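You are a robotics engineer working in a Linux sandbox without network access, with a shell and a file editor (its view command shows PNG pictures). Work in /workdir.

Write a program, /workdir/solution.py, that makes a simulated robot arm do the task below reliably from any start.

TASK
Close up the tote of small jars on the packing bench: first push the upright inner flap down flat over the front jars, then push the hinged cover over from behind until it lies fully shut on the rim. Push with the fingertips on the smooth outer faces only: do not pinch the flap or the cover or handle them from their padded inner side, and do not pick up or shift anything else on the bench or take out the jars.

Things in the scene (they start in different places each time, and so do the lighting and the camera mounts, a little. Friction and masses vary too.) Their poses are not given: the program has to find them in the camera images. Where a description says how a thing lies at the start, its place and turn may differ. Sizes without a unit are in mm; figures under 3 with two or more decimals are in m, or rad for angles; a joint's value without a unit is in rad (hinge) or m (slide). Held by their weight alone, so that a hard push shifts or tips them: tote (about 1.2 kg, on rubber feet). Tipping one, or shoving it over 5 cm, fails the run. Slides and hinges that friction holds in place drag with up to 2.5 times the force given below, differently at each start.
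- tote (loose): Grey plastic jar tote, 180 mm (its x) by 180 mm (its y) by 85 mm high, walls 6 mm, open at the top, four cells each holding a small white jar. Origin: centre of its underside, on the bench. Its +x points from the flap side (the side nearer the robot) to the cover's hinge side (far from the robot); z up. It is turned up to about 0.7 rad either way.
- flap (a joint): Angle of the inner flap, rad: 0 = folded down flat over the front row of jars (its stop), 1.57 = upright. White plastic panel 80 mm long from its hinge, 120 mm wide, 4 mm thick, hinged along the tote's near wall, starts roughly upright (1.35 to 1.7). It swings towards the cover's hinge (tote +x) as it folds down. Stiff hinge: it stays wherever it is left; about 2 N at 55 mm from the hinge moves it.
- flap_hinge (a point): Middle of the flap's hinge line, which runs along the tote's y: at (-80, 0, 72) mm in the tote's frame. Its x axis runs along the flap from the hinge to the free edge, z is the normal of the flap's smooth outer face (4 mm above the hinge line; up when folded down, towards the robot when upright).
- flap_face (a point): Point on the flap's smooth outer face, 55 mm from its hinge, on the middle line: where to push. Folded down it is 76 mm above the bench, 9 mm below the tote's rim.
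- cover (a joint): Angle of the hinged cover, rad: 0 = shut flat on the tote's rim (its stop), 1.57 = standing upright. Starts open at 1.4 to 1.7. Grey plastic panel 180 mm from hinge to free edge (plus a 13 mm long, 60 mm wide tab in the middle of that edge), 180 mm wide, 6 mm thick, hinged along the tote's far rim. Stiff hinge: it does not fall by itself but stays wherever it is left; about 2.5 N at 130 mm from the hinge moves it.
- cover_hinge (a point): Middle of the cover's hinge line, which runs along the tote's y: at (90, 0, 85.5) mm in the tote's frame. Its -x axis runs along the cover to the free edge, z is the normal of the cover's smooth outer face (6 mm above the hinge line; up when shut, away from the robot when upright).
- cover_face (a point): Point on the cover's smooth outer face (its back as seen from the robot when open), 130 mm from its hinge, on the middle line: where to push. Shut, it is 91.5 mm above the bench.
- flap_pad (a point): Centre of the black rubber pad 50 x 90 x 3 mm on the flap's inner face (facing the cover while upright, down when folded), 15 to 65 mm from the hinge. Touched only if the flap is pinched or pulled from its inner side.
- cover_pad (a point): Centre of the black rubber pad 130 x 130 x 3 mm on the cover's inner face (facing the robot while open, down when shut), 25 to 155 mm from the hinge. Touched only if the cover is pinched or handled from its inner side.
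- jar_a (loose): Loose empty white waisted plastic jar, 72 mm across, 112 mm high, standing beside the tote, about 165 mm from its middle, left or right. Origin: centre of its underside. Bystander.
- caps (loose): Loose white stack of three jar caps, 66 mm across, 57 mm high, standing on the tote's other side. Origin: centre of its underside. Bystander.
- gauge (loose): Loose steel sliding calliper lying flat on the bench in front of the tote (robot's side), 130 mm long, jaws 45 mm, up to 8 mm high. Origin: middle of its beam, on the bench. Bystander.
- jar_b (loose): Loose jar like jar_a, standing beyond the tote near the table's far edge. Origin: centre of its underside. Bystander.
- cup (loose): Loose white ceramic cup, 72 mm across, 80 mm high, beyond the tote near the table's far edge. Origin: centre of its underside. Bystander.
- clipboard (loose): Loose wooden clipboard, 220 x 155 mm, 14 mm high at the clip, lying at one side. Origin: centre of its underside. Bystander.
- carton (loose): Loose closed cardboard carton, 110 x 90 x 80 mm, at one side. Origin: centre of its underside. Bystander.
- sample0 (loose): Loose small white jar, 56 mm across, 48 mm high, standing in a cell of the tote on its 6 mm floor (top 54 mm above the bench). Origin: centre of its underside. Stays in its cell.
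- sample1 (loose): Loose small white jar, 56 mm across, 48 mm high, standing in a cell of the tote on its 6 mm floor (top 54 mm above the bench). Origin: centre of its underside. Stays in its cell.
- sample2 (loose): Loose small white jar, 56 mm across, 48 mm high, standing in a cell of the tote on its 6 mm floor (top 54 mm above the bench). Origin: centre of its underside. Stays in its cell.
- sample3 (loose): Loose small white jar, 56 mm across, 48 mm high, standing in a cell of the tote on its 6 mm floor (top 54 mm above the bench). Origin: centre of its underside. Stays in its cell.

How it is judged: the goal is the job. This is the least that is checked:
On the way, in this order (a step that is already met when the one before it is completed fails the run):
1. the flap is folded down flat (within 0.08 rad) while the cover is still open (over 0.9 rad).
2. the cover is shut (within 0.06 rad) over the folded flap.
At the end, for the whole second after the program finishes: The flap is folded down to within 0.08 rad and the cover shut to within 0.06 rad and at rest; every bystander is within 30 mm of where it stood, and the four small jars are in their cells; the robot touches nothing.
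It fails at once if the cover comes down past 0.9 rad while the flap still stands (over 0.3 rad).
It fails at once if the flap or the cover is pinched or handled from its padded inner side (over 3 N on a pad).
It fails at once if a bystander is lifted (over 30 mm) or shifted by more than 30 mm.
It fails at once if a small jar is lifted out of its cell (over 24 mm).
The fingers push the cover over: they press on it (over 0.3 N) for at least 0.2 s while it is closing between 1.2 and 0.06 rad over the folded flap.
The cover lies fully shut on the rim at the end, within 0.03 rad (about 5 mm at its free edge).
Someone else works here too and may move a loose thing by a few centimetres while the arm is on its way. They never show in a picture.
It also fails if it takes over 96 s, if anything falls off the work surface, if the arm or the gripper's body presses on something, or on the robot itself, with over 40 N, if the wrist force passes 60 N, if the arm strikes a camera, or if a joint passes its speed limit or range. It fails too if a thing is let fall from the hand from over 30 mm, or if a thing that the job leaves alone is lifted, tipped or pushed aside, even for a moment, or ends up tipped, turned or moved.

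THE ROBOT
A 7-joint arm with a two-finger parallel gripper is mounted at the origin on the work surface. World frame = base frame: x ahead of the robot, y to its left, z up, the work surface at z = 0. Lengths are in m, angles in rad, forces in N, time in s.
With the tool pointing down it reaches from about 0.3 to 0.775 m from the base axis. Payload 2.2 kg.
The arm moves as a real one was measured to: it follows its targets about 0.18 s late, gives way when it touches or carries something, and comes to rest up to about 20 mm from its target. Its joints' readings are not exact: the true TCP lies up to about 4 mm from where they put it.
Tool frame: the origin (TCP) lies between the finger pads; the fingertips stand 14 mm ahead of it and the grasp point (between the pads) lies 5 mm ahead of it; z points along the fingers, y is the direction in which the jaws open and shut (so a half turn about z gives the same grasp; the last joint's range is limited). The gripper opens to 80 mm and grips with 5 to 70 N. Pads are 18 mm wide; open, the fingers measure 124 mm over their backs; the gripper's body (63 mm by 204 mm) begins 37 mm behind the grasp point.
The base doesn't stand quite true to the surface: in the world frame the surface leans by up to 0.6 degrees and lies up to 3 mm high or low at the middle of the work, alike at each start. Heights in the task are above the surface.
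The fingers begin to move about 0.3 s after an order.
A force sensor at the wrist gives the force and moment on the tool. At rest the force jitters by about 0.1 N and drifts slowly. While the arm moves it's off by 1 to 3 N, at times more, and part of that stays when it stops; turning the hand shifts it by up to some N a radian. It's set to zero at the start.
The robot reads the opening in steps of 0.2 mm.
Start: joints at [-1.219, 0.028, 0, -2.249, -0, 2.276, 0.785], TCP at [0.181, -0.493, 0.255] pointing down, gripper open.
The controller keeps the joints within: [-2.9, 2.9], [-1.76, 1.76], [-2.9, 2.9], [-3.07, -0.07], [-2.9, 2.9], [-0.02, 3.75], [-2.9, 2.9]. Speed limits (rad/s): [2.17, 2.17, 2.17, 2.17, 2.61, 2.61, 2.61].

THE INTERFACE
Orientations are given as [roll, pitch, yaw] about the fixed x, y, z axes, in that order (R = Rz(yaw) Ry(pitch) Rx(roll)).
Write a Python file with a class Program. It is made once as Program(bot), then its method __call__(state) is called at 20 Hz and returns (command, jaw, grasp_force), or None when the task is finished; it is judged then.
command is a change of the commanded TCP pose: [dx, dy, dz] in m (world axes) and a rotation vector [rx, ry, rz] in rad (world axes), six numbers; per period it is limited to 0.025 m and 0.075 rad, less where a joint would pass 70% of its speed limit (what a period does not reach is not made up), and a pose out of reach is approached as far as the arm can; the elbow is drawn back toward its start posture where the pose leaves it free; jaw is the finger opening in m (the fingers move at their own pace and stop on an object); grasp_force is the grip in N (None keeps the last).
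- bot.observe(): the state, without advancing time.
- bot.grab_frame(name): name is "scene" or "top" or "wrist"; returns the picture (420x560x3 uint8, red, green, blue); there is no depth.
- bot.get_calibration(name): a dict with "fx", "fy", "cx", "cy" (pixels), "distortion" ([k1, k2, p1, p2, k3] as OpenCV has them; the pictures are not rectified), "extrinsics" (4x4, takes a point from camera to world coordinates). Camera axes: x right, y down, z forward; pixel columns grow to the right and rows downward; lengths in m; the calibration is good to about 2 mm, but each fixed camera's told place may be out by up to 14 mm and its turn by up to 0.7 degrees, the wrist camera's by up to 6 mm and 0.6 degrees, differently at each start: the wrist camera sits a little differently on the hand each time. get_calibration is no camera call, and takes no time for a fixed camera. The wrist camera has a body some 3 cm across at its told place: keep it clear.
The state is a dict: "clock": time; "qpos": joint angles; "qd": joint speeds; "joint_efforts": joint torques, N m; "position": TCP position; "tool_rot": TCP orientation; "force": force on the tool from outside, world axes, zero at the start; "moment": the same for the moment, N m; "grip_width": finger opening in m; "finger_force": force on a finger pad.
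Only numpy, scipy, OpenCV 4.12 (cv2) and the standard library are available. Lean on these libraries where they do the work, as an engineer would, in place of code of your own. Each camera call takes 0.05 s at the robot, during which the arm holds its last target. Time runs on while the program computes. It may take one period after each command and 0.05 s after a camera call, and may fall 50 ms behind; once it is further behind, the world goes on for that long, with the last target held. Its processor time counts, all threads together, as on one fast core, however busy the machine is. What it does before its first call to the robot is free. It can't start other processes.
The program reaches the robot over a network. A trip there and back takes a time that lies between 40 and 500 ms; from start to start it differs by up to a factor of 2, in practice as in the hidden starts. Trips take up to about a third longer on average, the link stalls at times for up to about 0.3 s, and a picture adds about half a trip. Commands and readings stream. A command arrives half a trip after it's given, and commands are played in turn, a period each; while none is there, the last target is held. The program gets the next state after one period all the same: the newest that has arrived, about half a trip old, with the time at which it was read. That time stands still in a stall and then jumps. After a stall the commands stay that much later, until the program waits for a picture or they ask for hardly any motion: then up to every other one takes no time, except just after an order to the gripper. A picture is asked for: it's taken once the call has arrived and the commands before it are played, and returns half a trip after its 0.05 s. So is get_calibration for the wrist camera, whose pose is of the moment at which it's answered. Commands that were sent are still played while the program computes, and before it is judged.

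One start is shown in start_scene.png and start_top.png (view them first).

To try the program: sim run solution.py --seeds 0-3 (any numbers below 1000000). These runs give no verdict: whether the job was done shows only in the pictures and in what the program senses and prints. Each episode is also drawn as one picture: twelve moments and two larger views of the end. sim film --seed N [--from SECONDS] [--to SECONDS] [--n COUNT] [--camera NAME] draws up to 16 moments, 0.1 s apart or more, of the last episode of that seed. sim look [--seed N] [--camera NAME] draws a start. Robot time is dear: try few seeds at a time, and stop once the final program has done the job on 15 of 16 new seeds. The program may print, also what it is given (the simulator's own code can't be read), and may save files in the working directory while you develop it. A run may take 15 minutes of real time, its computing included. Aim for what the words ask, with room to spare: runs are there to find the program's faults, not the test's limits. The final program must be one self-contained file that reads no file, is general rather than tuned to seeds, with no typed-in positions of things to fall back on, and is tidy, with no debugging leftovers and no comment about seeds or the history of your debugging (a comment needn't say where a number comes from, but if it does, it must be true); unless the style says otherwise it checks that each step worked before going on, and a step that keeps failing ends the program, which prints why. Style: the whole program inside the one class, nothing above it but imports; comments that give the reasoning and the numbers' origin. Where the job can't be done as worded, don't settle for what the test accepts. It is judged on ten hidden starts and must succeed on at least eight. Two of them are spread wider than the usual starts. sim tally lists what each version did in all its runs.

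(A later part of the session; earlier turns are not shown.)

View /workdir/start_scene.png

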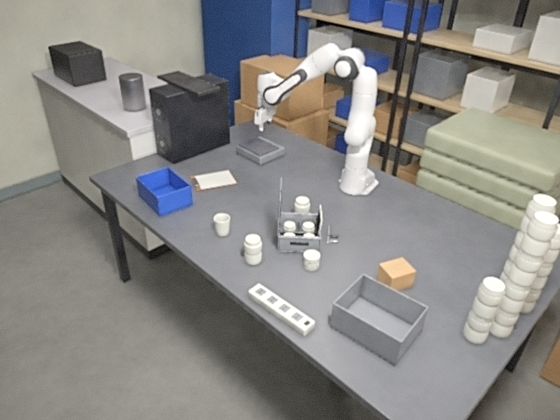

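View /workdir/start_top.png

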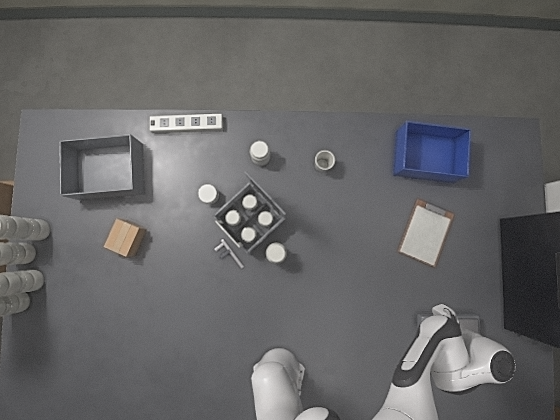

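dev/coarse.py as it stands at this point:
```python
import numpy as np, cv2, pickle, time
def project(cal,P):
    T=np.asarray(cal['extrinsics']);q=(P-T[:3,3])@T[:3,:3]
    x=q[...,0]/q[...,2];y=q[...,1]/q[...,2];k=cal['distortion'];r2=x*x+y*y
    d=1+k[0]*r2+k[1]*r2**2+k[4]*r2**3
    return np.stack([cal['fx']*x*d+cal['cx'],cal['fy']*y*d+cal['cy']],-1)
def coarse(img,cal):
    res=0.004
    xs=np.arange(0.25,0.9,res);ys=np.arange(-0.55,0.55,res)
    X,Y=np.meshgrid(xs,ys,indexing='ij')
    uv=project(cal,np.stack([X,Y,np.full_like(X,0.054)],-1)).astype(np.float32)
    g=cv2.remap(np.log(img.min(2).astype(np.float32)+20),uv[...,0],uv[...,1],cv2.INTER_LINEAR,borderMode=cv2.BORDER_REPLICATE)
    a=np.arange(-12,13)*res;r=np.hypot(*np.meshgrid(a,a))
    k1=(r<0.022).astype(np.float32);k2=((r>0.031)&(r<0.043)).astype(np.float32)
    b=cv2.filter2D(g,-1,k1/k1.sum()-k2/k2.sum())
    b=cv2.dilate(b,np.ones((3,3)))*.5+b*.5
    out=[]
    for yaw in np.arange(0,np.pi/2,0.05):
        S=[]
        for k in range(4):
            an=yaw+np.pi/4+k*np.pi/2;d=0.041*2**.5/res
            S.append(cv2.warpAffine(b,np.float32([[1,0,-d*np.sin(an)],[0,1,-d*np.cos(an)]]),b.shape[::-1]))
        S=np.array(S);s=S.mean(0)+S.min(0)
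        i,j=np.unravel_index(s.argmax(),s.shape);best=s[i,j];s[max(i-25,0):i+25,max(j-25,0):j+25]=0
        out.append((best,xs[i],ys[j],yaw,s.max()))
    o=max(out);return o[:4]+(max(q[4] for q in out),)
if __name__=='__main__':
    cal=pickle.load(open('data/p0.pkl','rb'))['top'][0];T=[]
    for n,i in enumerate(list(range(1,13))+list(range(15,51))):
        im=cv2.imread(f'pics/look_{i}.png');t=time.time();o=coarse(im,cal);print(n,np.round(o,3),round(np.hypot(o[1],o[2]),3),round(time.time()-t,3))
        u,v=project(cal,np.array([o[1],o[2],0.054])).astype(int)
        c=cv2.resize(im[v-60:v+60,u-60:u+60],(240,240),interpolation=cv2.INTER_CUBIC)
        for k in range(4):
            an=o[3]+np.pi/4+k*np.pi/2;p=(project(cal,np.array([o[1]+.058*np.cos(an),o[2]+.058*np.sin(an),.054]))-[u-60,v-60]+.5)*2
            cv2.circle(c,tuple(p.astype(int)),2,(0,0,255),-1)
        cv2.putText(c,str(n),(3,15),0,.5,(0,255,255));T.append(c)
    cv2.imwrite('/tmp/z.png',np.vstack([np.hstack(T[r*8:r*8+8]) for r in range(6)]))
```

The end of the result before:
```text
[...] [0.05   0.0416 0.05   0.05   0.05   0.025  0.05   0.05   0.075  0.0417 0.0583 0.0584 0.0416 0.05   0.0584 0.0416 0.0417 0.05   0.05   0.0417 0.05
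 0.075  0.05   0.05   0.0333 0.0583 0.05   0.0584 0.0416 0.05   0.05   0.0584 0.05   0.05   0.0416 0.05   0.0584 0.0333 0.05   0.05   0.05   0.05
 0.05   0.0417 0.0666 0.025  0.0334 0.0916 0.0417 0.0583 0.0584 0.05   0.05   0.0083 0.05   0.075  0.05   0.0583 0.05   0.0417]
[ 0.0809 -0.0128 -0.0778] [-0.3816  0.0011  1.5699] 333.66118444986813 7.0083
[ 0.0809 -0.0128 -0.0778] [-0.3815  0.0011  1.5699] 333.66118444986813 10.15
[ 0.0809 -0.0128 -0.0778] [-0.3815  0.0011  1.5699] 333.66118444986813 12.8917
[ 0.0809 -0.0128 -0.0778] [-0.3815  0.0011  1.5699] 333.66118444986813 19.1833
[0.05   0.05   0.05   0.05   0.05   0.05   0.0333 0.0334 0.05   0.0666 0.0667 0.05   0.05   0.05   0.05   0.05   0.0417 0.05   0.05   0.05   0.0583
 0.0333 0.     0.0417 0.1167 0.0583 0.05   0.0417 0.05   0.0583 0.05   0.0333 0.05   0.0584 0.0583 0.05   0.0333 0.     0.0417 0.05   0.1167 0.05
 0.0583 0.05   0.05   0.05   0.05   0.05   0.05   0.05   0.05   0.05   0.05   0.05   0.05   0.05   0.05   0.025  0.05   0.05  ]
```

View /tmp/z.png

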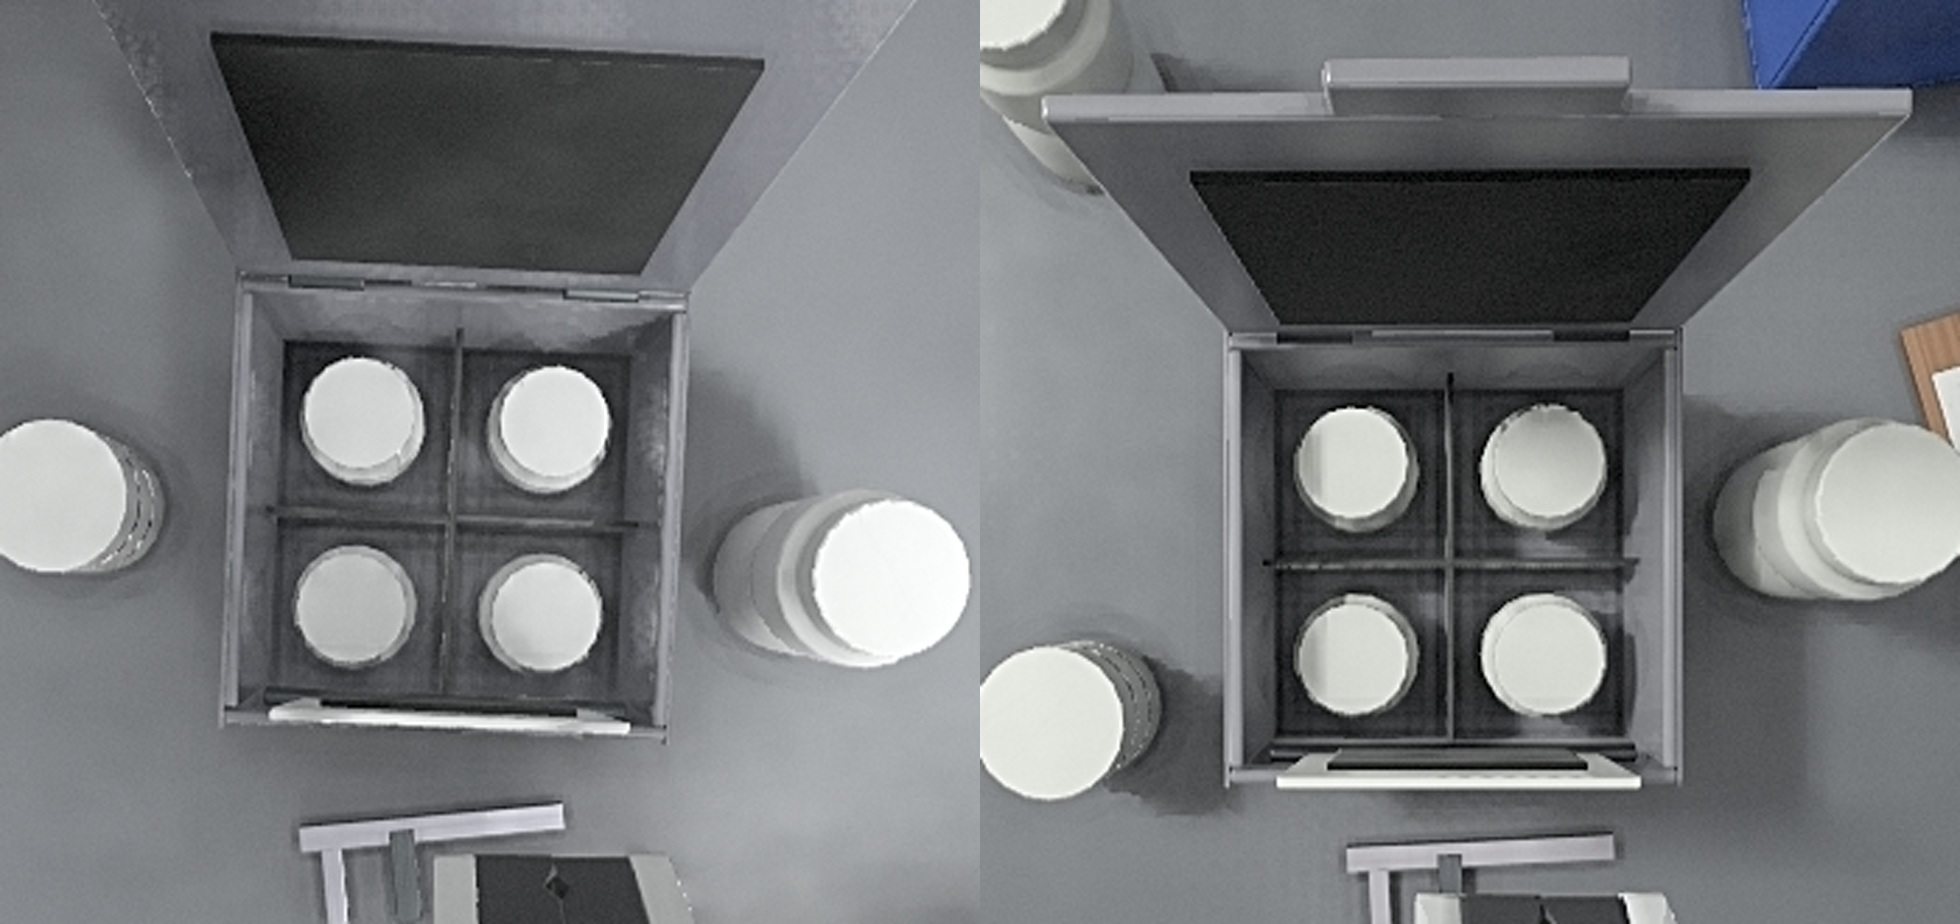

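```bash
cd /workdir; cat > solution.py <<'E'
import itertools
from collections import namedtuple

import cv2
import numpy as np
from scipy.ndimage import map_coordinates
from scipy.optimize import minimize
from scipy.spatial.transform import Rotation, Slerp


class Program:
    """Folds the tote's flap down, then pushes its cover shut, with closed fingertips.

    The top camera finds the four jar lids. From then on the wrist camera fits a
    wire model of the tote (place, turn, flap angle, cover angle) just before and
    after each push. A push follows the panel's arc about its hinge and ends by
    feeling for the stop. Lengths are in m, angles in rad, forces in N, times in s.
    """

    class Failure(Exception):
        """A step did not work; the message says why."""

    # An estimate of the tote is a vector with these entries.
    X, Y, Z, YAW, FLAP, COVER = range(6)

    # The two panels, from the task's drawing. hinge: in the tote's frame. side: which
    # way along the tote's x the shut panel lies from its hinge. length: to the free
    # edge (for the cover, that of its tab).
    # first, last: how far from the hinge the fingertips push, upright and shut. The
    # cover is met high up because the hand's body, 46 mm behind the fingertips, must
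    # pass over the tab. Sliding down to the drawing's 130 mm also makes the fingers'
    # friction hold the tote's far side down, against the push that would tip it.
    # lean_open, lean_shut: the hand's lean (positive: fingertips ahead of the hand
    # along the tote's x). It makes the tips meet the face before the fingers' sides
    # do, and over the flap it keeps the wrist camera some 30 mm off the open cover.
    Panel = namedtuple("Panel", "name index hinge side length thickness "
                                "first last lean_open lean_shut")
    FLAP_PANEL = Panel("flap", FLAP, (-0.080, 0, 0.072), 1, 0.080, 0.004,
                       0.056, 0.058, 0.30, 0.38)
    COVER_PANEL = Panel("cover", COVER, (0.090, 0, 0.0855), -1, 0.193, 0.006,
                        0.168, 0.130, -0.35, 0.0)

    # Solid parts as (frame, low corner, high corner) in mm, from the drawing. Frame 0
    # is the tote's; 1 and 2 are the flap's and cover's, with x from the hinge to the
    # free edge and z out of the smooth face.
    WALLS = [(0, (-90, -90, 0), (-84, 90, 85)), (0, (84, -90, 0), (90, 90, 85)),
             (0, (-90, -90, 0), (90, -84, 85)), (0, (-90, 84, 0), (90, 90, 85)),
             (0, (-90, -90, 0), (90, 90, 6))]
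    PANELS = [(1, (0, -60, 0), (80, 60, 4)), (1, (15, -45, -3), (65, 45, 0)),
              (2, (0, -90, 0), (180, 90, 6)), (2, (180, -30, 0), (193, 30, 6)),
              (2, (25, -65, -3), (155, 65, 0))]
    # Level rectangles (frame, x from, x to, half width, z) in mm whose sides show as
    # edges: rim, floor and foot of the tote, then the panels' faces and pads.
    OUTLINES = [(0, -90, 90, 90, 85), (0, -84, 84, 84, 85), (0, -84, 84, 84, 6),
                (0, -90, 90, 90, 0), (1, 0, 80, 60, 0), (1, 0, 80, 60, 4),
                (1, 15, 65, 45, -3), (2, 0, 180, 90, 0), (2, 0, 180, 90, 6),
                (2, 180, 193, 30, 6), (2, 25, 155, 65, -3)]
    LID_HEIGHT = 0.054
    LID_OFFSET = 0.041      # lids from the tote's middle lines, measured in pictures

    DIRECTIONS = 12         # edge directions told apart
    EDGE_FLOOR = 0.25
    MIN_FIT = 0.5

    PERIOD = 0.05
    TIP = 0.014             # fingertips ahead of the TCP
    TIP_HALF = 0.009        # half the pads' width
    # Distance from shoulder to wrist that keeps the elbow 0.15 rad from its folded
    # limit and 0.4 rad from straight (link lengths of the Franka arm, as pictured).
    WRIST_RANGE = (0.25, 0.705)
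    LOOK_LEAN = 0.38        # the wrist camera's tilt on the hand: it then looks down
    # The fingertips come down this far from a face: the errors of the wrist camera
    # (6 mm) and of following a path (about 5 mm), and room to spare.
    GAP = 0.018
    # The stiffest hinge takes 6.3 N and the sensor may be 3 N off: more is the stop.
    STOP_FORCE = 13.0
    FAST, SLOW, PUSH, FEEL = 0.25, 0.08, 0.045, 0.006       # speeds, m/s
    LAST_TRY = 70.0         # a push begun later could not end within the 96 s

    def __init__(self, bot):
        self.bot = bot
        self.build_model()
        self.state = bot.observe()
        # The pose wanted, and what is added to it to make up for the arm's sag.
        self.position, self.rotation = self.measured_pose()
        self.bias = np.zeros(3)
        self.camera = bot.get_calibration("wrist")
        self.mount = np.linalg.inv(self.tool_matrix()) @ self.camera["extrinsics"]
        self.tote = None
        self.steps = self.job()

    def __call__(self, state):
        self.state = state
        command = next(self.steps, None)
        return None if command is None else (command, 0.0, 20.0)

    # ------------------------------------------------------------------ the job

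    def job(self):
        try:
            yield from self.find_tote()
            yield from self.close(self.FLAP_PANEL)
            yield from self.close(self.COVER_PANEL)
            print("Done: the flap is down and the cover is shut.")
        except self.Failure as failure:
            print(f"Stopped: {failure}.")

    def find_tote(self):
        """Gets the hand above the tote, square to it, with a full estimate."""
        picture = self.bot.grab_frame("top")
        # The strip of bench that the arm can work on.
        self.tote = self.find_lids(picture, self.bot.get_calibration("top"),
                                   (0.25, 0.9), (-0.6, 0.6))
        # Rise above the open cover (279 mm) before swinging over the bench.
        rise = self.position.copy()
        rise[2] = self.overview()[0][2]
        yield from self.move([(rise, self.rotation), self.overview()], self.FAST)
        for _ in range(3):
            yield from self.settle()
            picture, camera = self.wrist_picture()
            before = self.tote
            x, y = before[:2]
            lids = self.find_lids(picture, camera, (x - 0.18, x + 0.18), (y - 0.18, y + 0.18))
            # The lids look the same after a quarter turn; flap and cover do not.
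            view = self.edge_view(picture, camera)
            turns = [self.fit_angles(view, lids + np.eye(6)[self.YAW] * turn * np.pi / 2, 1.2)
                     for turn in (-1, 0, 1)]
            self.tote, fit = max((self.refine(view, turn) for turn in turns), key=lambda r: r[1])
            self.report(fit)
            if fit >= self.MIN_FIT and abs(self.tote[self.YAW] - before[self.YAW]) < 0.4:
                return
            if fit < self.MIN_FIT:
                self.tote = lids
            yield from self.move([self.overview()], self.FAST)
        raise self.Failure("the wrist camera cannot make out the tote")

    def close(self, panel):
        """Pushes a panel until both the felt stop and the picture say that it is shut."""
        for _ in range(3):
            if self.state["clock"] > self.LAST_TRY:
                raise self.Failure(f"no time is left to push the {panel.name}")
            yield from self.line_up(panel)
            if panel is self.FLAP_PANEL and self.tote[self.COVER] < 1.25:
                raise self.Failure("the cover is not open far enough to reach the flap")
            try:
                yield from self.push(panel)
                self.tote[panel.index] = 0.0
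                trouble = None
            except self.Failure as failure:
                trouble = str(failure)
            yield from self.withdraw(panel)
            yield from self.look()
            if trouble is None and self.tote[panel.index] < 0.06:
                return
            print(f"The {panel.name} stands at {self.tote[panel.index]:.2f} rad"
                  f" ({trouble or 'though a stop was felt'}).")
        raise self.Failure(f"the {panel.name} would not shut")

    def line_up(self, panel):
        """Waits above the panel's free edge until a fresh picture finds the tote unmoved."""
        for _ in range(4):
            wanted = self.ready_pose(panel)
            yield from self.move([wanted], self.FAST)
            yield from self.look()
            if np.linalg.norm(self.ready_pose(panel)[0] - wanted[0]) < 0.010:
                return
        raise self.Failure("the tote does not stay in place")

    def push(self, panel):
        """Comes down behind the smooth face, follows its arc, and presses on the stop."""
        start = max(self.tote[panel.index], 0.1)
        behind = self.push_pose(panel, start, gap=self.GAP)
        yield from self.move([self.ready_pose(panel), behind], self.SLOW, self.state["force"], 8.0)
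        yield from self.settle()
        rest = self.state["force"].copy()
        # The arc ends 8 mm short of the stop, whose height is known no better.
        arc = [self.push_pose(panel, angle)
               for angle in np.linspace(start, 0.008 / panel.last, 25)]
        yield from self.move(arc, self.PUSH, rest, 22.0)
        down = np.array([0, 0, -self.FEEL * self.PERIOD])
        for _ in range(int(0.045 / -down[2])):
            if (self.state["force"] - rest)[2] > self.STOP_FORCE:
                break
            yield self.step_to(self.position + down, self.rotation)
        else:
            raise self.Failure("no stop was felt")
        yield from self.settle()
        above = self.state["position"][2] - self.push_pose(panel, 0.0)[0][2]
        print(f"{panel.name}: stop felt {above * 1000:+.1f} mm from where expected,"
              f" at {(self.state['force'] - rest)[2]:.1f} N")
        if abs(above) > 0.012:
            raise self.Failure("the fingers did not stop where the shut panel lies")

    def withdraw(self, panel):
        """Backs off the face, rises clear of the panels and returns above the tote."""
        tip = self.to_tote(self.state["position"]) - panel.hinge
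        angle = np.clip(np.arctan2(tip[2], panel.side * tip[0]) - 0.2, 0, np.pi / 2)
        off = self.position + 0.03 * self.frames(self.tote)[1 + (panel.side < 0)][:3, 2] \
            if angle > 0.4 else self.position + [0, 0, 0.03]
        yield from self.move([(off, self.rotation)], self.SLOW)
        high = np.array([off[0], off[1], max(off[2], 0.30 if angle > 0.4 else 0.2)])
        yield from self.move([(high, self.rotation), self.overview()], self.FAST)

    def look(self):
        """Updates the estimate from the wrist camera; the tote may have been moved."""
        yield from self.settle()
        for _ in range(3):
            view = self.edge_view(*self.wrist_picture())
            tote, fit = self.refine(view, self.fit_angles(view, self.fit_place(view, self.tote)))
            if fit >= self.MIN_FIT:
                self.tote = tote
                self.report(fit)
                return
        raise self.Failure(f"the wrist camera has lost the tote (fit {fit:.2f})")

    def report(self, fit):
        x, y, z, yaw, flap, cover = self.tote
        print(f"{self.state['clock']:5.1f} s: tote at ({x:.3f}, {y:.3f}, {z:.3f}) turned {yaw:.2f},"
              f" flap {flap:.2f}, cover {cover:.2f}, fit {fit:.2f}")

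    # ------------------------------------------------------------------ poses

    def frames(self, tote):
        """The frames of tote, flap and cover in the world, as 4 x 4 matrices."""
        c, s = np.cos(tote[self.YAW]), np.sin(tote[self.YAW])
        base = np.array([[c, -s, 0, tote[0]], [s, c, 0, tote[1]], [0, 0, 1, tote[2]], [0, 0, 0, 1]])
        frames = [base]
        for panel in (self.FLAP_PANEL, self.COVER_PANEL):
            c, s, side = np.cos(tote[panel.index]), np.sin(tote[panel.index]), panel.side
            frames.append(base @ [[side * c, 0, -side * s, panel.hinge[0]], [0, side, 0, 0],
                                  [s, 0, c, panel.hinge[2]], [0, 0, 0, 1]])
        return np.array(frames)

    def to_tote(self, point):
        return (np.linalg.inv(self.frames(self.tote)[0]) @ np.append(point, 1))[:3]

    def reachable_pose(self, tip_at, lean):
        """The TCP pose with the fingertips at tip_at(leans), in the tote's frame, and the
        lean nearest the wanted one that the arm can take."""
        leans = lean + np.linspace(-0.9, 0.9, 361)
        base = self.frames(self.tote)[0]
        axis = np.c_[np.sin(leans), 0 * leans, -np.cos(leans)] @ base[:3, :3].T
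        tcp = tip_at(leans) @ base[:3, :3].T + base[:3, 3] - self.TIP * axis
        # The wrist lies 0.21 behind the TCP and 0.088 off the tool's axis; the
        # shoulder is 0.333 high (the Franka's dimensions).
        arm = tcp - 0.21 * axis - [0, 0, 0.333]
        span = np.hypot((arm * axis).sum(1), np.linalg.norm(np.cross(arm, axis), axis=1) - 0.088)
        good = (span > self.WRIST_RANGE[0]) & (span < self.WRIST_RANGE[1]) & (abs(leans) < 0.5)
        if not good.any():
            raise self.Failure("the tote is out of the arm's reach")
        best = np.argmin(np.where(good, abs(leans - lean), np.inf))
        return tcp[best], Rotation.from_euler("xyz", [np.pi, -leans[best], self.tote[self.YAW]])

    def overview(self):
        """The camera is about 0.45 above the tote's middle, the fingers over the cover's top."""
        return self.reachable_pose(lambda leans: np.array([-0.06, 0, 0.335]), self.LOOK_LEAN)

    def ready_pose(self, panel):
        """The fingertips are 30 mm beyond the free edge, ready to come down behind it."""
        angle = self.tote[panel.index]
        if angle < 0.9:
            return self.push_pose(panel, angle, gap=0.12)
        return self.push_pose(panel, angle, gap=self.GAP, radius=panel.length + 0.03)

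    def push_pose(self, panel, angle, gap=0.0, radius=None):
        """The pose whose fingertips are gap off the smooth face of the panel at angle."""
        share = min(angle / (np.pi / 2), 1.0)
        if radius is None:
            radius = panel.last + share * (panel.first - panel.last)
        along = np.array([panel.side * np.cos(angle), 0, np.sin(angle)])
        out = np.array([-panel.side * np.sin(angle), 0, np.cos(angle)])

        def tip_at(leans):
            # The tips touch with a corner. If reach forces the hand to lean over the
            # panel, their sides meet its free edge first and they stand further off.
            attack = np.pi / 2 - angle + panel.side * leans
            overhang = max(panel.length - radius, 0) * np.tan(np.clip(-attack, 0, 1))
            off = panel.thickness + gap + self.TIP_HALF * abs(np.cos(attack)) + overhang
            return panel.hinge + radius * along + off[:, None] * out

        return self.reachable_pose(tip_at, panel.lean_shut + share * (panel.lean_open - panel.lean_shut))

    # ------------------------------------------------------------------ motion

    def measured_pose(self):
        return np.array(self.state["position"]), Rotation.from_euler("xyz", self.state["tool_rot"])

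    def tool_matrix(self):
        position, rotation = self.measured_pose()
        matrix = np.eye(4)
        matrix[:3, :3], matrix[:3, 3] = rotation.as_matrix(), position
        return matrix

    def step_to(self, position, rotation, correction=0.0):
        """The command that takes the wanted pose to a new one, and adds to the bias."""
        bias = np.clip(self.bias + correction, -0.025, 0.025)
        command = np.r_[position + bias - self.position - self.bias,
                        (rotation * self.rotation.inv()).as_rotvec()]
        self.position, self.rotation, self.bias = position, rotation, bias
        return command

    def move(self, poses, speed, rest=None, limit=None):
        """Follows straight lines through poses. With a resting force given, the move is
        near the tote: it steers out sideways errors and gives up at limit."""
        points = np.array([self.position] + [pose[0] for pose in poses])
        turns = Rotation.concatenate([self.rotation] + [pose[1] for pose in poses])
        # A radian of turning counts as 0.25 m of travel.
        legs = np.maximum(np.linalg.norm(np.diff(points, axis=0), axis=1),
                          0.25 * (turns[1:] * turns[:-1].inv()).magnitude())
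        knots = np.r_[0, np.cumsum(legs + 1e-6)]
        # Constant speed, with half a second's ramp at either end.
        pace = np.convolve(np.ones(int(knots[-1] / speed / self.PERIOD) + 1), np.ones(10))
        way = np.minimum(np.cumsum(pace) / pace.sum(), 1) * knots[-1]
        path = np.stack([np.interp(way, knots, column) for column in points.T], 1)
        for count, rotation in enumerate(Slerp(knots, turns)(way)):
            correction = 0.0
            if rest is not None:
                force = np.linalg.norm(self.state["force"] - rest)
                if force > limit:
                    raise self.Failure(f"the fingers met {force:.0f} N on their way")
                # Only the error across the path is used, so the link's delay does not
                # count as error. A gain of 0.7 / s is stable with up to 1 s of delay.
                errors = path[:count + 1] - self.state["position"]
                correction = 0.7 * self.PERIOD * errors[np.argmin((errors ** 2).sum(1))]
            yield self.step_to(path[count], rotation, correction)

    def settle(self):
        """Waits until all commands are played and the arm is at rest."""
        self.bot.get_calibration("wrist")       # answered only after the commands before it
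        since, place = self.bot.observe()["clock"], np.full(3, np.inf)
        for _ in range(60):
            yield np.zeros(6)
            if np.linalg.norm(self.state["position"] - place) > 0.0005:
                since, place = self.state["clock"], self.state["position"]
            elif self.state["clock"] - since > 0.2:
                return

    # ------------------------------------------------------------------ vision

    def build_model(self):
        """Points 7 mm apart along the outlines, and the solids that may hide them."""
        rows = []
        for frame, x0, x1, half, z in self.OUTLINES:
            corners = np.array([[x0, -half, z], [x1, -half, z], [x1, half, z], [x0, half, z]])
            for a, b in zip(corners, np.roll(corners, -1, 0)):
                length = np.linalg.norm(b - a)
                count = max(int(length / 7), 1)
                for share in (np.arange(count) + 0.5) / count:
                    rows.append(np.r_[frame, (a + share * (b - a)) / 1000, (b - a) / length])
        rows = np.array(rows)
        self.part, self.points, self.tangents = rows[:, 0].astype(int), rows[:, 1:4], rows[:, 4:]
        frame, low, high = zip(*(self.WALLS + self.PANELS))
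        # Shrunk a little, so that a solid does not hide its own near edges.
        self.solids = np.array(frame), np.array(low) / 1000 + 0.0004, np.array(high) / 1000 - 0.0004

    def wrist_picture(self):
        picture = self.bot.grab_frame("wrist")
        self.state = self.bot.observe()
        return picture, dict(self.camera, extrinsics=self.tool_matrix() @ self.mount)

    @staticmethod
    def project(camera, points):
        """World points to pixels. The cameras' distortion is radial and of first order."""
        pose = np.asarray(camera["extrinsics"])
        local = (points - pose[:3, 3]) @ pose[:3, :3]
        flat = local[..., :2] / np.maximum(local[..., 2:], 0.01)
        flat = flat * (1 + camera["distortion"][0] * (flat ** 2).sum(-1, keepdims=True))
        return flat * [camera["fx"], camera["fy"]] + [camera["cx"], camera["cy"]]

    def find_lids(self, picture, camera, x_range, y_range):
        """A rough estimate from the square of four white lids on the dark floor."""
        cell = 0.004
        x, y = np.meshgrid(np.arange(*x_range, cell), np.arange(*y_range, cell), indexing="ij")
        pixels = self.project(camera, np.dstack([x, y, np.full_like(x, self.LID_HEIGHT)]))
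        plan = cv2.remap(np.log(picture.min(2).astype(np.float32) + 20), pixels.astype(np.float32),
                         None, cv2.INTER_LINEAR, borderMode=cv2.BORDER_REPLICATE)
        # A disc inside a 56 mm jar against a ring around it, with slack for its place.
        radius = np.hypot(*np.mgrid[-11:12, -11:12]) * cell
        disc, ring = radius < 0.022, (radius > 0.031) & (radius < 0.043)
        lid = cv2.filter2D(plan, -1, disc / disc.sum() - ring / ring.sum())
        lid = (lid + cv2.dilate(lid, np.ones((3, 3)))) / 2
        found, corner = [], self.LID_OFFSET * np.sqrt(2) / cell
        for yaw in np.arange(0, np.pi / 2, 0.04):
            four = np.array([cv2.warpAffine(lid, np.array([[1, 0, -corner * np.sin(angle)],
                                                           [0, 1, -corner * np.cos(angle)]]), lid.shape[::-1])
                             for angle in yaw + np.pi / 4 + np.arange(4) * np.pi / 2])
            score = four.mean(0) + four.min(0)
            found.append((score.max(), x.flat[score.argmax()], y.flat[score.argmax()], yaw))
        score, x, y, yaw = max(found)
        # In trial pictures the tote scored over 1.0 and nothing else over 0.65.
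        if score < 0.7:
            raise self.Failure("the tote's four jars are not to be seen")
        # Of the four quarter turns take the one whose flap best faces the robot.
        away = np.arctan2(y, x) / 2
        yaw = away + (yaw - away + np.pi / 4) % (np.pi / 2) - np.pi / 4
        return np.array([x, y, 0, yaw, np.pi / 2, np.pi / 2])

    def edge_view(self, picture, camera):
        """Edge strength for each direction, sharp and blurred. It is divided by the local
        contrast, so that the grey rim on the grey bench counts like the white flap."""
        grey = np.log(cv2.cvtColor(picture, cv2.COLOR_RGB2GRAY).astype(np.float32) + 20)
        grey = cv2.GaussianBlur(grey, (0, 0), 0.7)
        size, angle = cv2.cartToPolar(cv2.Sobel(grey, -1, 1, 0, scale=1 / 8),
                                      cv2.Sobel(grey, -1, 0, 1, scale=1 / 8))
        strength = size / (cv2.GaussianBlur(size, (0, 0), 2.5) + 0.008)
        # The closed fingers, 5 mm larger all round, are not part of the tote.
        fingers = np.array([[x, y, z] for z, half in ((0.019, 0.018), (-0.03, 0.035))
                            for x in (-0.014, 0.014) for y in (-half, half)])
        outline = self.project(dict(camera, extrinsics=self.mount), fingers)
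        clear = cv2.fillConvexPoly(np.ones_like(grey), cv2.convexHull(outline.astype(np.int32)), 0)
        clear[[0, -1]] = clear[:, [0, -1]] = 0
        sharp, blurred = [], []
        for direction in np.arange(self.DIRECTIONS) * np.pi / self.DIRECTIONS:
            edges = strength * np.maximum(np.cos(2 * (angle - np.float32(direction))), 0) ** 2
            edges = (edges - np.float32(self.EDGE_FLOOR)) * clear
            sharp.append(cv2.GaussianBlur(edges, (0, 0), 0.7))
            blurred.append(cv2.GaussianBlur(edges, (0, 0), 2.0))
        return dict(camera=camera, clear=clear, sharp=np.array(sharp), blurred=np.array(blurred))

    def world_points(self, tote, chosen, along=0.0):
        frames = self.frames(tote)[self.part[chosen]]
        points = self.points[chosen] + along * self.tangents[chosen]
        return np.einsum("nij,nj->ni", frames[:, :3, :3], points) + frames[:, :3, 3]

    def visible_edges(self, view, tote, part=None):
        """The model points in sight (of one part or all), and their edges' directions."""
        chosen = np.arange(len(self.part)) if part is None else np.flatnonzero(self.part == part)
        points, camera = self.world_points(tote, chosen), view["camera"]
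        # Where the line from each point to the camera enters and leaves each solid.
        frame, low, high = self.solids
        inverse = np.linalg.inv(self.frames(tote))[frame]
        start = points @ inverse[:, :3, :3].transpose(0, 2, 1) + inverse[:, None, :3, 3]
        ray = (inverse @ camera["extrinsics"][:, 3])[:, None, :3] - start + 1e-12
        a, b = (low[:, None] - start) / ray, (high[:, None] - start) / ray
        hidden = (np.maximum(np.minimum(a, b).max(2), 0) < np.maximum(a, b).min(2)).any(0)
        pixels = self.project(camera, points)
        seen = ~hidden & (map_coordinates(view["clear"], pixels.T[::-1], order=0) > 0)
        du, dv = (self.project(camera, self.world_points(tote, chosen, 0.001)) - pixels)[seen].T
        return chosen[seen], np.round(np.arctan2(du, -dv) / np.pi * self.DIRECTIONS) % self.DIRECTIONS

    @staticmethod
    def edge_sum(maps, directions, pixels, order=1):
        where = np.broadcast_arrays(directions, pixels[..., 1], pixels[..., 0])
        return map_coordinates(maps, where, order=order).sum(-1)

    def score(self, view, tote, chosen, directions):
        pixels = self.project(view["camera"], self.world_points(tote, chosen))
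        return self.edge_sum(view["sharp"], directions, pixels)

    def fit_place(self, view, tote):
        """The best place within 60 mm and 0.3 rad: a coarse grid, then a fine one."""
        for maps, step, count in ((view["blurred"], 0.005, 12), (view["sharp"], 0.0015, 4)):
            chosen, directions = self.visible_edges(view, tote)
            chosen, directions = chosen[::2], directions[::2]
            grid = np.arange(-count, count + 1) * step
            shifts = np.array(list(itertools.product(grid, grid, [0, ])))
            found = []
            for turn in np.arange(-count // 2, count // 2 + 1) * step * 10:
                turned = tote + np.eye(6)[self.YAW] * turn
                pixels = self.project(view["camera"], self.world_points(turned, chosen) + shifts[:, None])
                scores = self.edge_sum(maps, directions, pixels, order=0)
                found.append((scores.max(), turned + np.r_[shifts[scores.argmax()], 0, 0, 0]))
            tote = max(found, key=lambda entry: entry[0])[1]
        return tote

    def fit_angles(self, view, tote, least=0.0):
        """Tries each panel at every angle. One that is out of sight keeps its angle."""
        tote = tote.copy()
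        for part, index, step in ((2, self.COVER, 0.02), (1, self.FLAP, 0.04)):
            angles = np.arange(least, 1.9, step)
            trials = np.tile(tote, (len(angles), 1))
            trials[:, index] = angles
            scores = [self.score(view, trial, *self.visible_edges(view, trial, part)) for trial in trials]
            if len(self.visible_edges(view, tote, part)[0]) >= 15:
                tote = trials[np.argmax(scores)]
        return tote

    def refine(self, view, tote):
        """Polishes all six numbers. Returns them and the mean edge strength under the model."""
        chosen, directions = self.visible_edges(view, tote)
        unit = np.array([0.001, 0.001, 0.002, 0.01, 0.02, 0.01])     # about a pixel each

        def cost(change):
            trial = tote + unit * change
            # The bench's height, as this camera sees it, is within about 8 mm of zero.
            return 2 * (trial[self.Z] / 0.008) ** 2 - self.score(view, trial, chosen, directions)

        simplex = np.vstack([np.zeros(6), 2 * np.eye(6)])
        result = minimize(cost, simplex[0], method="Nelder-Mead",
                          options=dict(initial_simplex=simplex, xatol=0.05, fatol=0.05, maxfev=400))
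        return tote + unit * result.x, -result.fun / max(len(chosen), 1)
E
cat > dev/vis.py <<'E'
import sys;sys.path.insert(0,'/workdir')
import numpy as np,cv2,pickle,glob,time
from solution import Program
from scipy.spatial.transform import Rotation as Rot
np.set_printoptions(precision=3,suppress=True,linewidth=150)
cv2.setNumThreads(1)
def mk():
    P=Program.__new__(Program);P.build_model();return P
def draw(P,im,view,t):
    o=cv2.resize(im[...,::-1].copy(),None,fx=1,fy=1);ch,_=P.visible_edges(view,t)
    for p,k in zip(P.project(view['camera'],P.world_points(t,ch)),P.part[ch]): cv2.circle(o,tuple(np.round(p*16).astype(int)),14,[(0,0,255),(0,200,0),(255,100,0)][k],-1,cv2.LINE_AA,4)
    return o
if __name__=='__main__':
  P=mk();rows=[]
  for f in sorted(glob.glob('data/p1_*')):
    l,v,o=pickle.load(open(f,'rb'));row=[]
    print('top',P.find_lids(v[0][1],v[0][2],(.25,.9),(-.6,.6)))
    for i,(n,im,c,st) in enumerate(v[2:]):
        P.state=st;P.mount=np.linalg.inv(P.tool_matrix())@c['extrinsics']
        t0=time.process_time();view=P.edge_view(im,c);t1=time.process_time()
        if i==0:
            lids=P.find_lids(im,c,(o[1]-.18,o[1]+.18),(o[2]-.18,o[2]+.18));print('lids',lids)
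            r=[P.refine(view,P.fit_angles(view,lids+np.eye(6)[3]*k*np.pi/2,1.2)) for k in(-1,0,1)];print([round(x[1],2) for x in r])
            t,fit=max(r,key=lambda x:x[1])
        else:
            t,fit=P.refine(view,P.fit_angles(view,P.fit_place(view,t+[.03,-.02,0,.1,0,0])))
        print(t,round(fit,2),round(t1-t0,2),round(time.process_time()-t1,2));row.append(draw(P,im,view,t))
    rows.append(np.hstack(row))
  cv2.imwrite('/tmp/z.png',np.vstack(rows))
E
OMP_NUM_THREADS=1 python3 dev/vis.py
```

View /tmp/z.png

```text
top [ 0.514  0.12   0.    -0.451  1.571  1.571]
lids [ 0.526  0.118  0.    -0.451  1.571  1.571]
[np.float64(0.46), np.float64(0.69), np.float64(0.41)]
[ 0.525  0.118  0.002 -0.451  1.45   1.647] 0.69 0.04 0.15
[ 0.524  0.121  0.001 -0.44   1.773  1.664] 0.64 0.04 0.24
[ 0.523  0.12  -0.001 -0.437  1.71   1.703] 0.54 0.02 0.18
[ 0.538  0.105  0.003 -0.456  1.524  1.527] 0.29 0.02 0.22
top [ 0.55  -0.24   0.    -0.291  1.571  1.571]
lids [ 0.546 -0.234  0.    -0.291  1.571  1.571]
[np.float64(0.58), np.float64(0.82), np.float64(0.56)]
[ 0.546 -0.234  0.007 -0.284  1.381  1.55 ] 0.82 0.02 0.16
[ 0.548 -0.23   0.006 -0.274  1.809  1.483] 0.69 0.02 0.22
[ 0.556 -0.234  0.006 -0.274  0.003  1.539] 0.61 0.02 0.18
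[ 0.551 -0.232  0.005 -0.323  0.015  1.531] 0.54 0.02 0.17
top [ 0.61  -0.136  0.    -0.491  1.571  1.571]
lids [ 0.618 -0.138  0.    -0.491  1.571  1.571]
[np.float64(0.56), np.float64(0.76), np.float64(0.58)]
[ 0.618 -0.139  0.    -0.506  1.483  1.44 ] 0.76 0.02 0.17
[ 0.616 -0.133  0.    -0.491  1.784  1.404] 0.72 0.02 0.22
[ 0.619 -0.137 -0.001 -0.49   1.52   1.422] 0.59 0.02 0.17
[ 0.615 -0.138 -0.006 -0.581  1.564  1.441] 0.71 0.02 0.15
```

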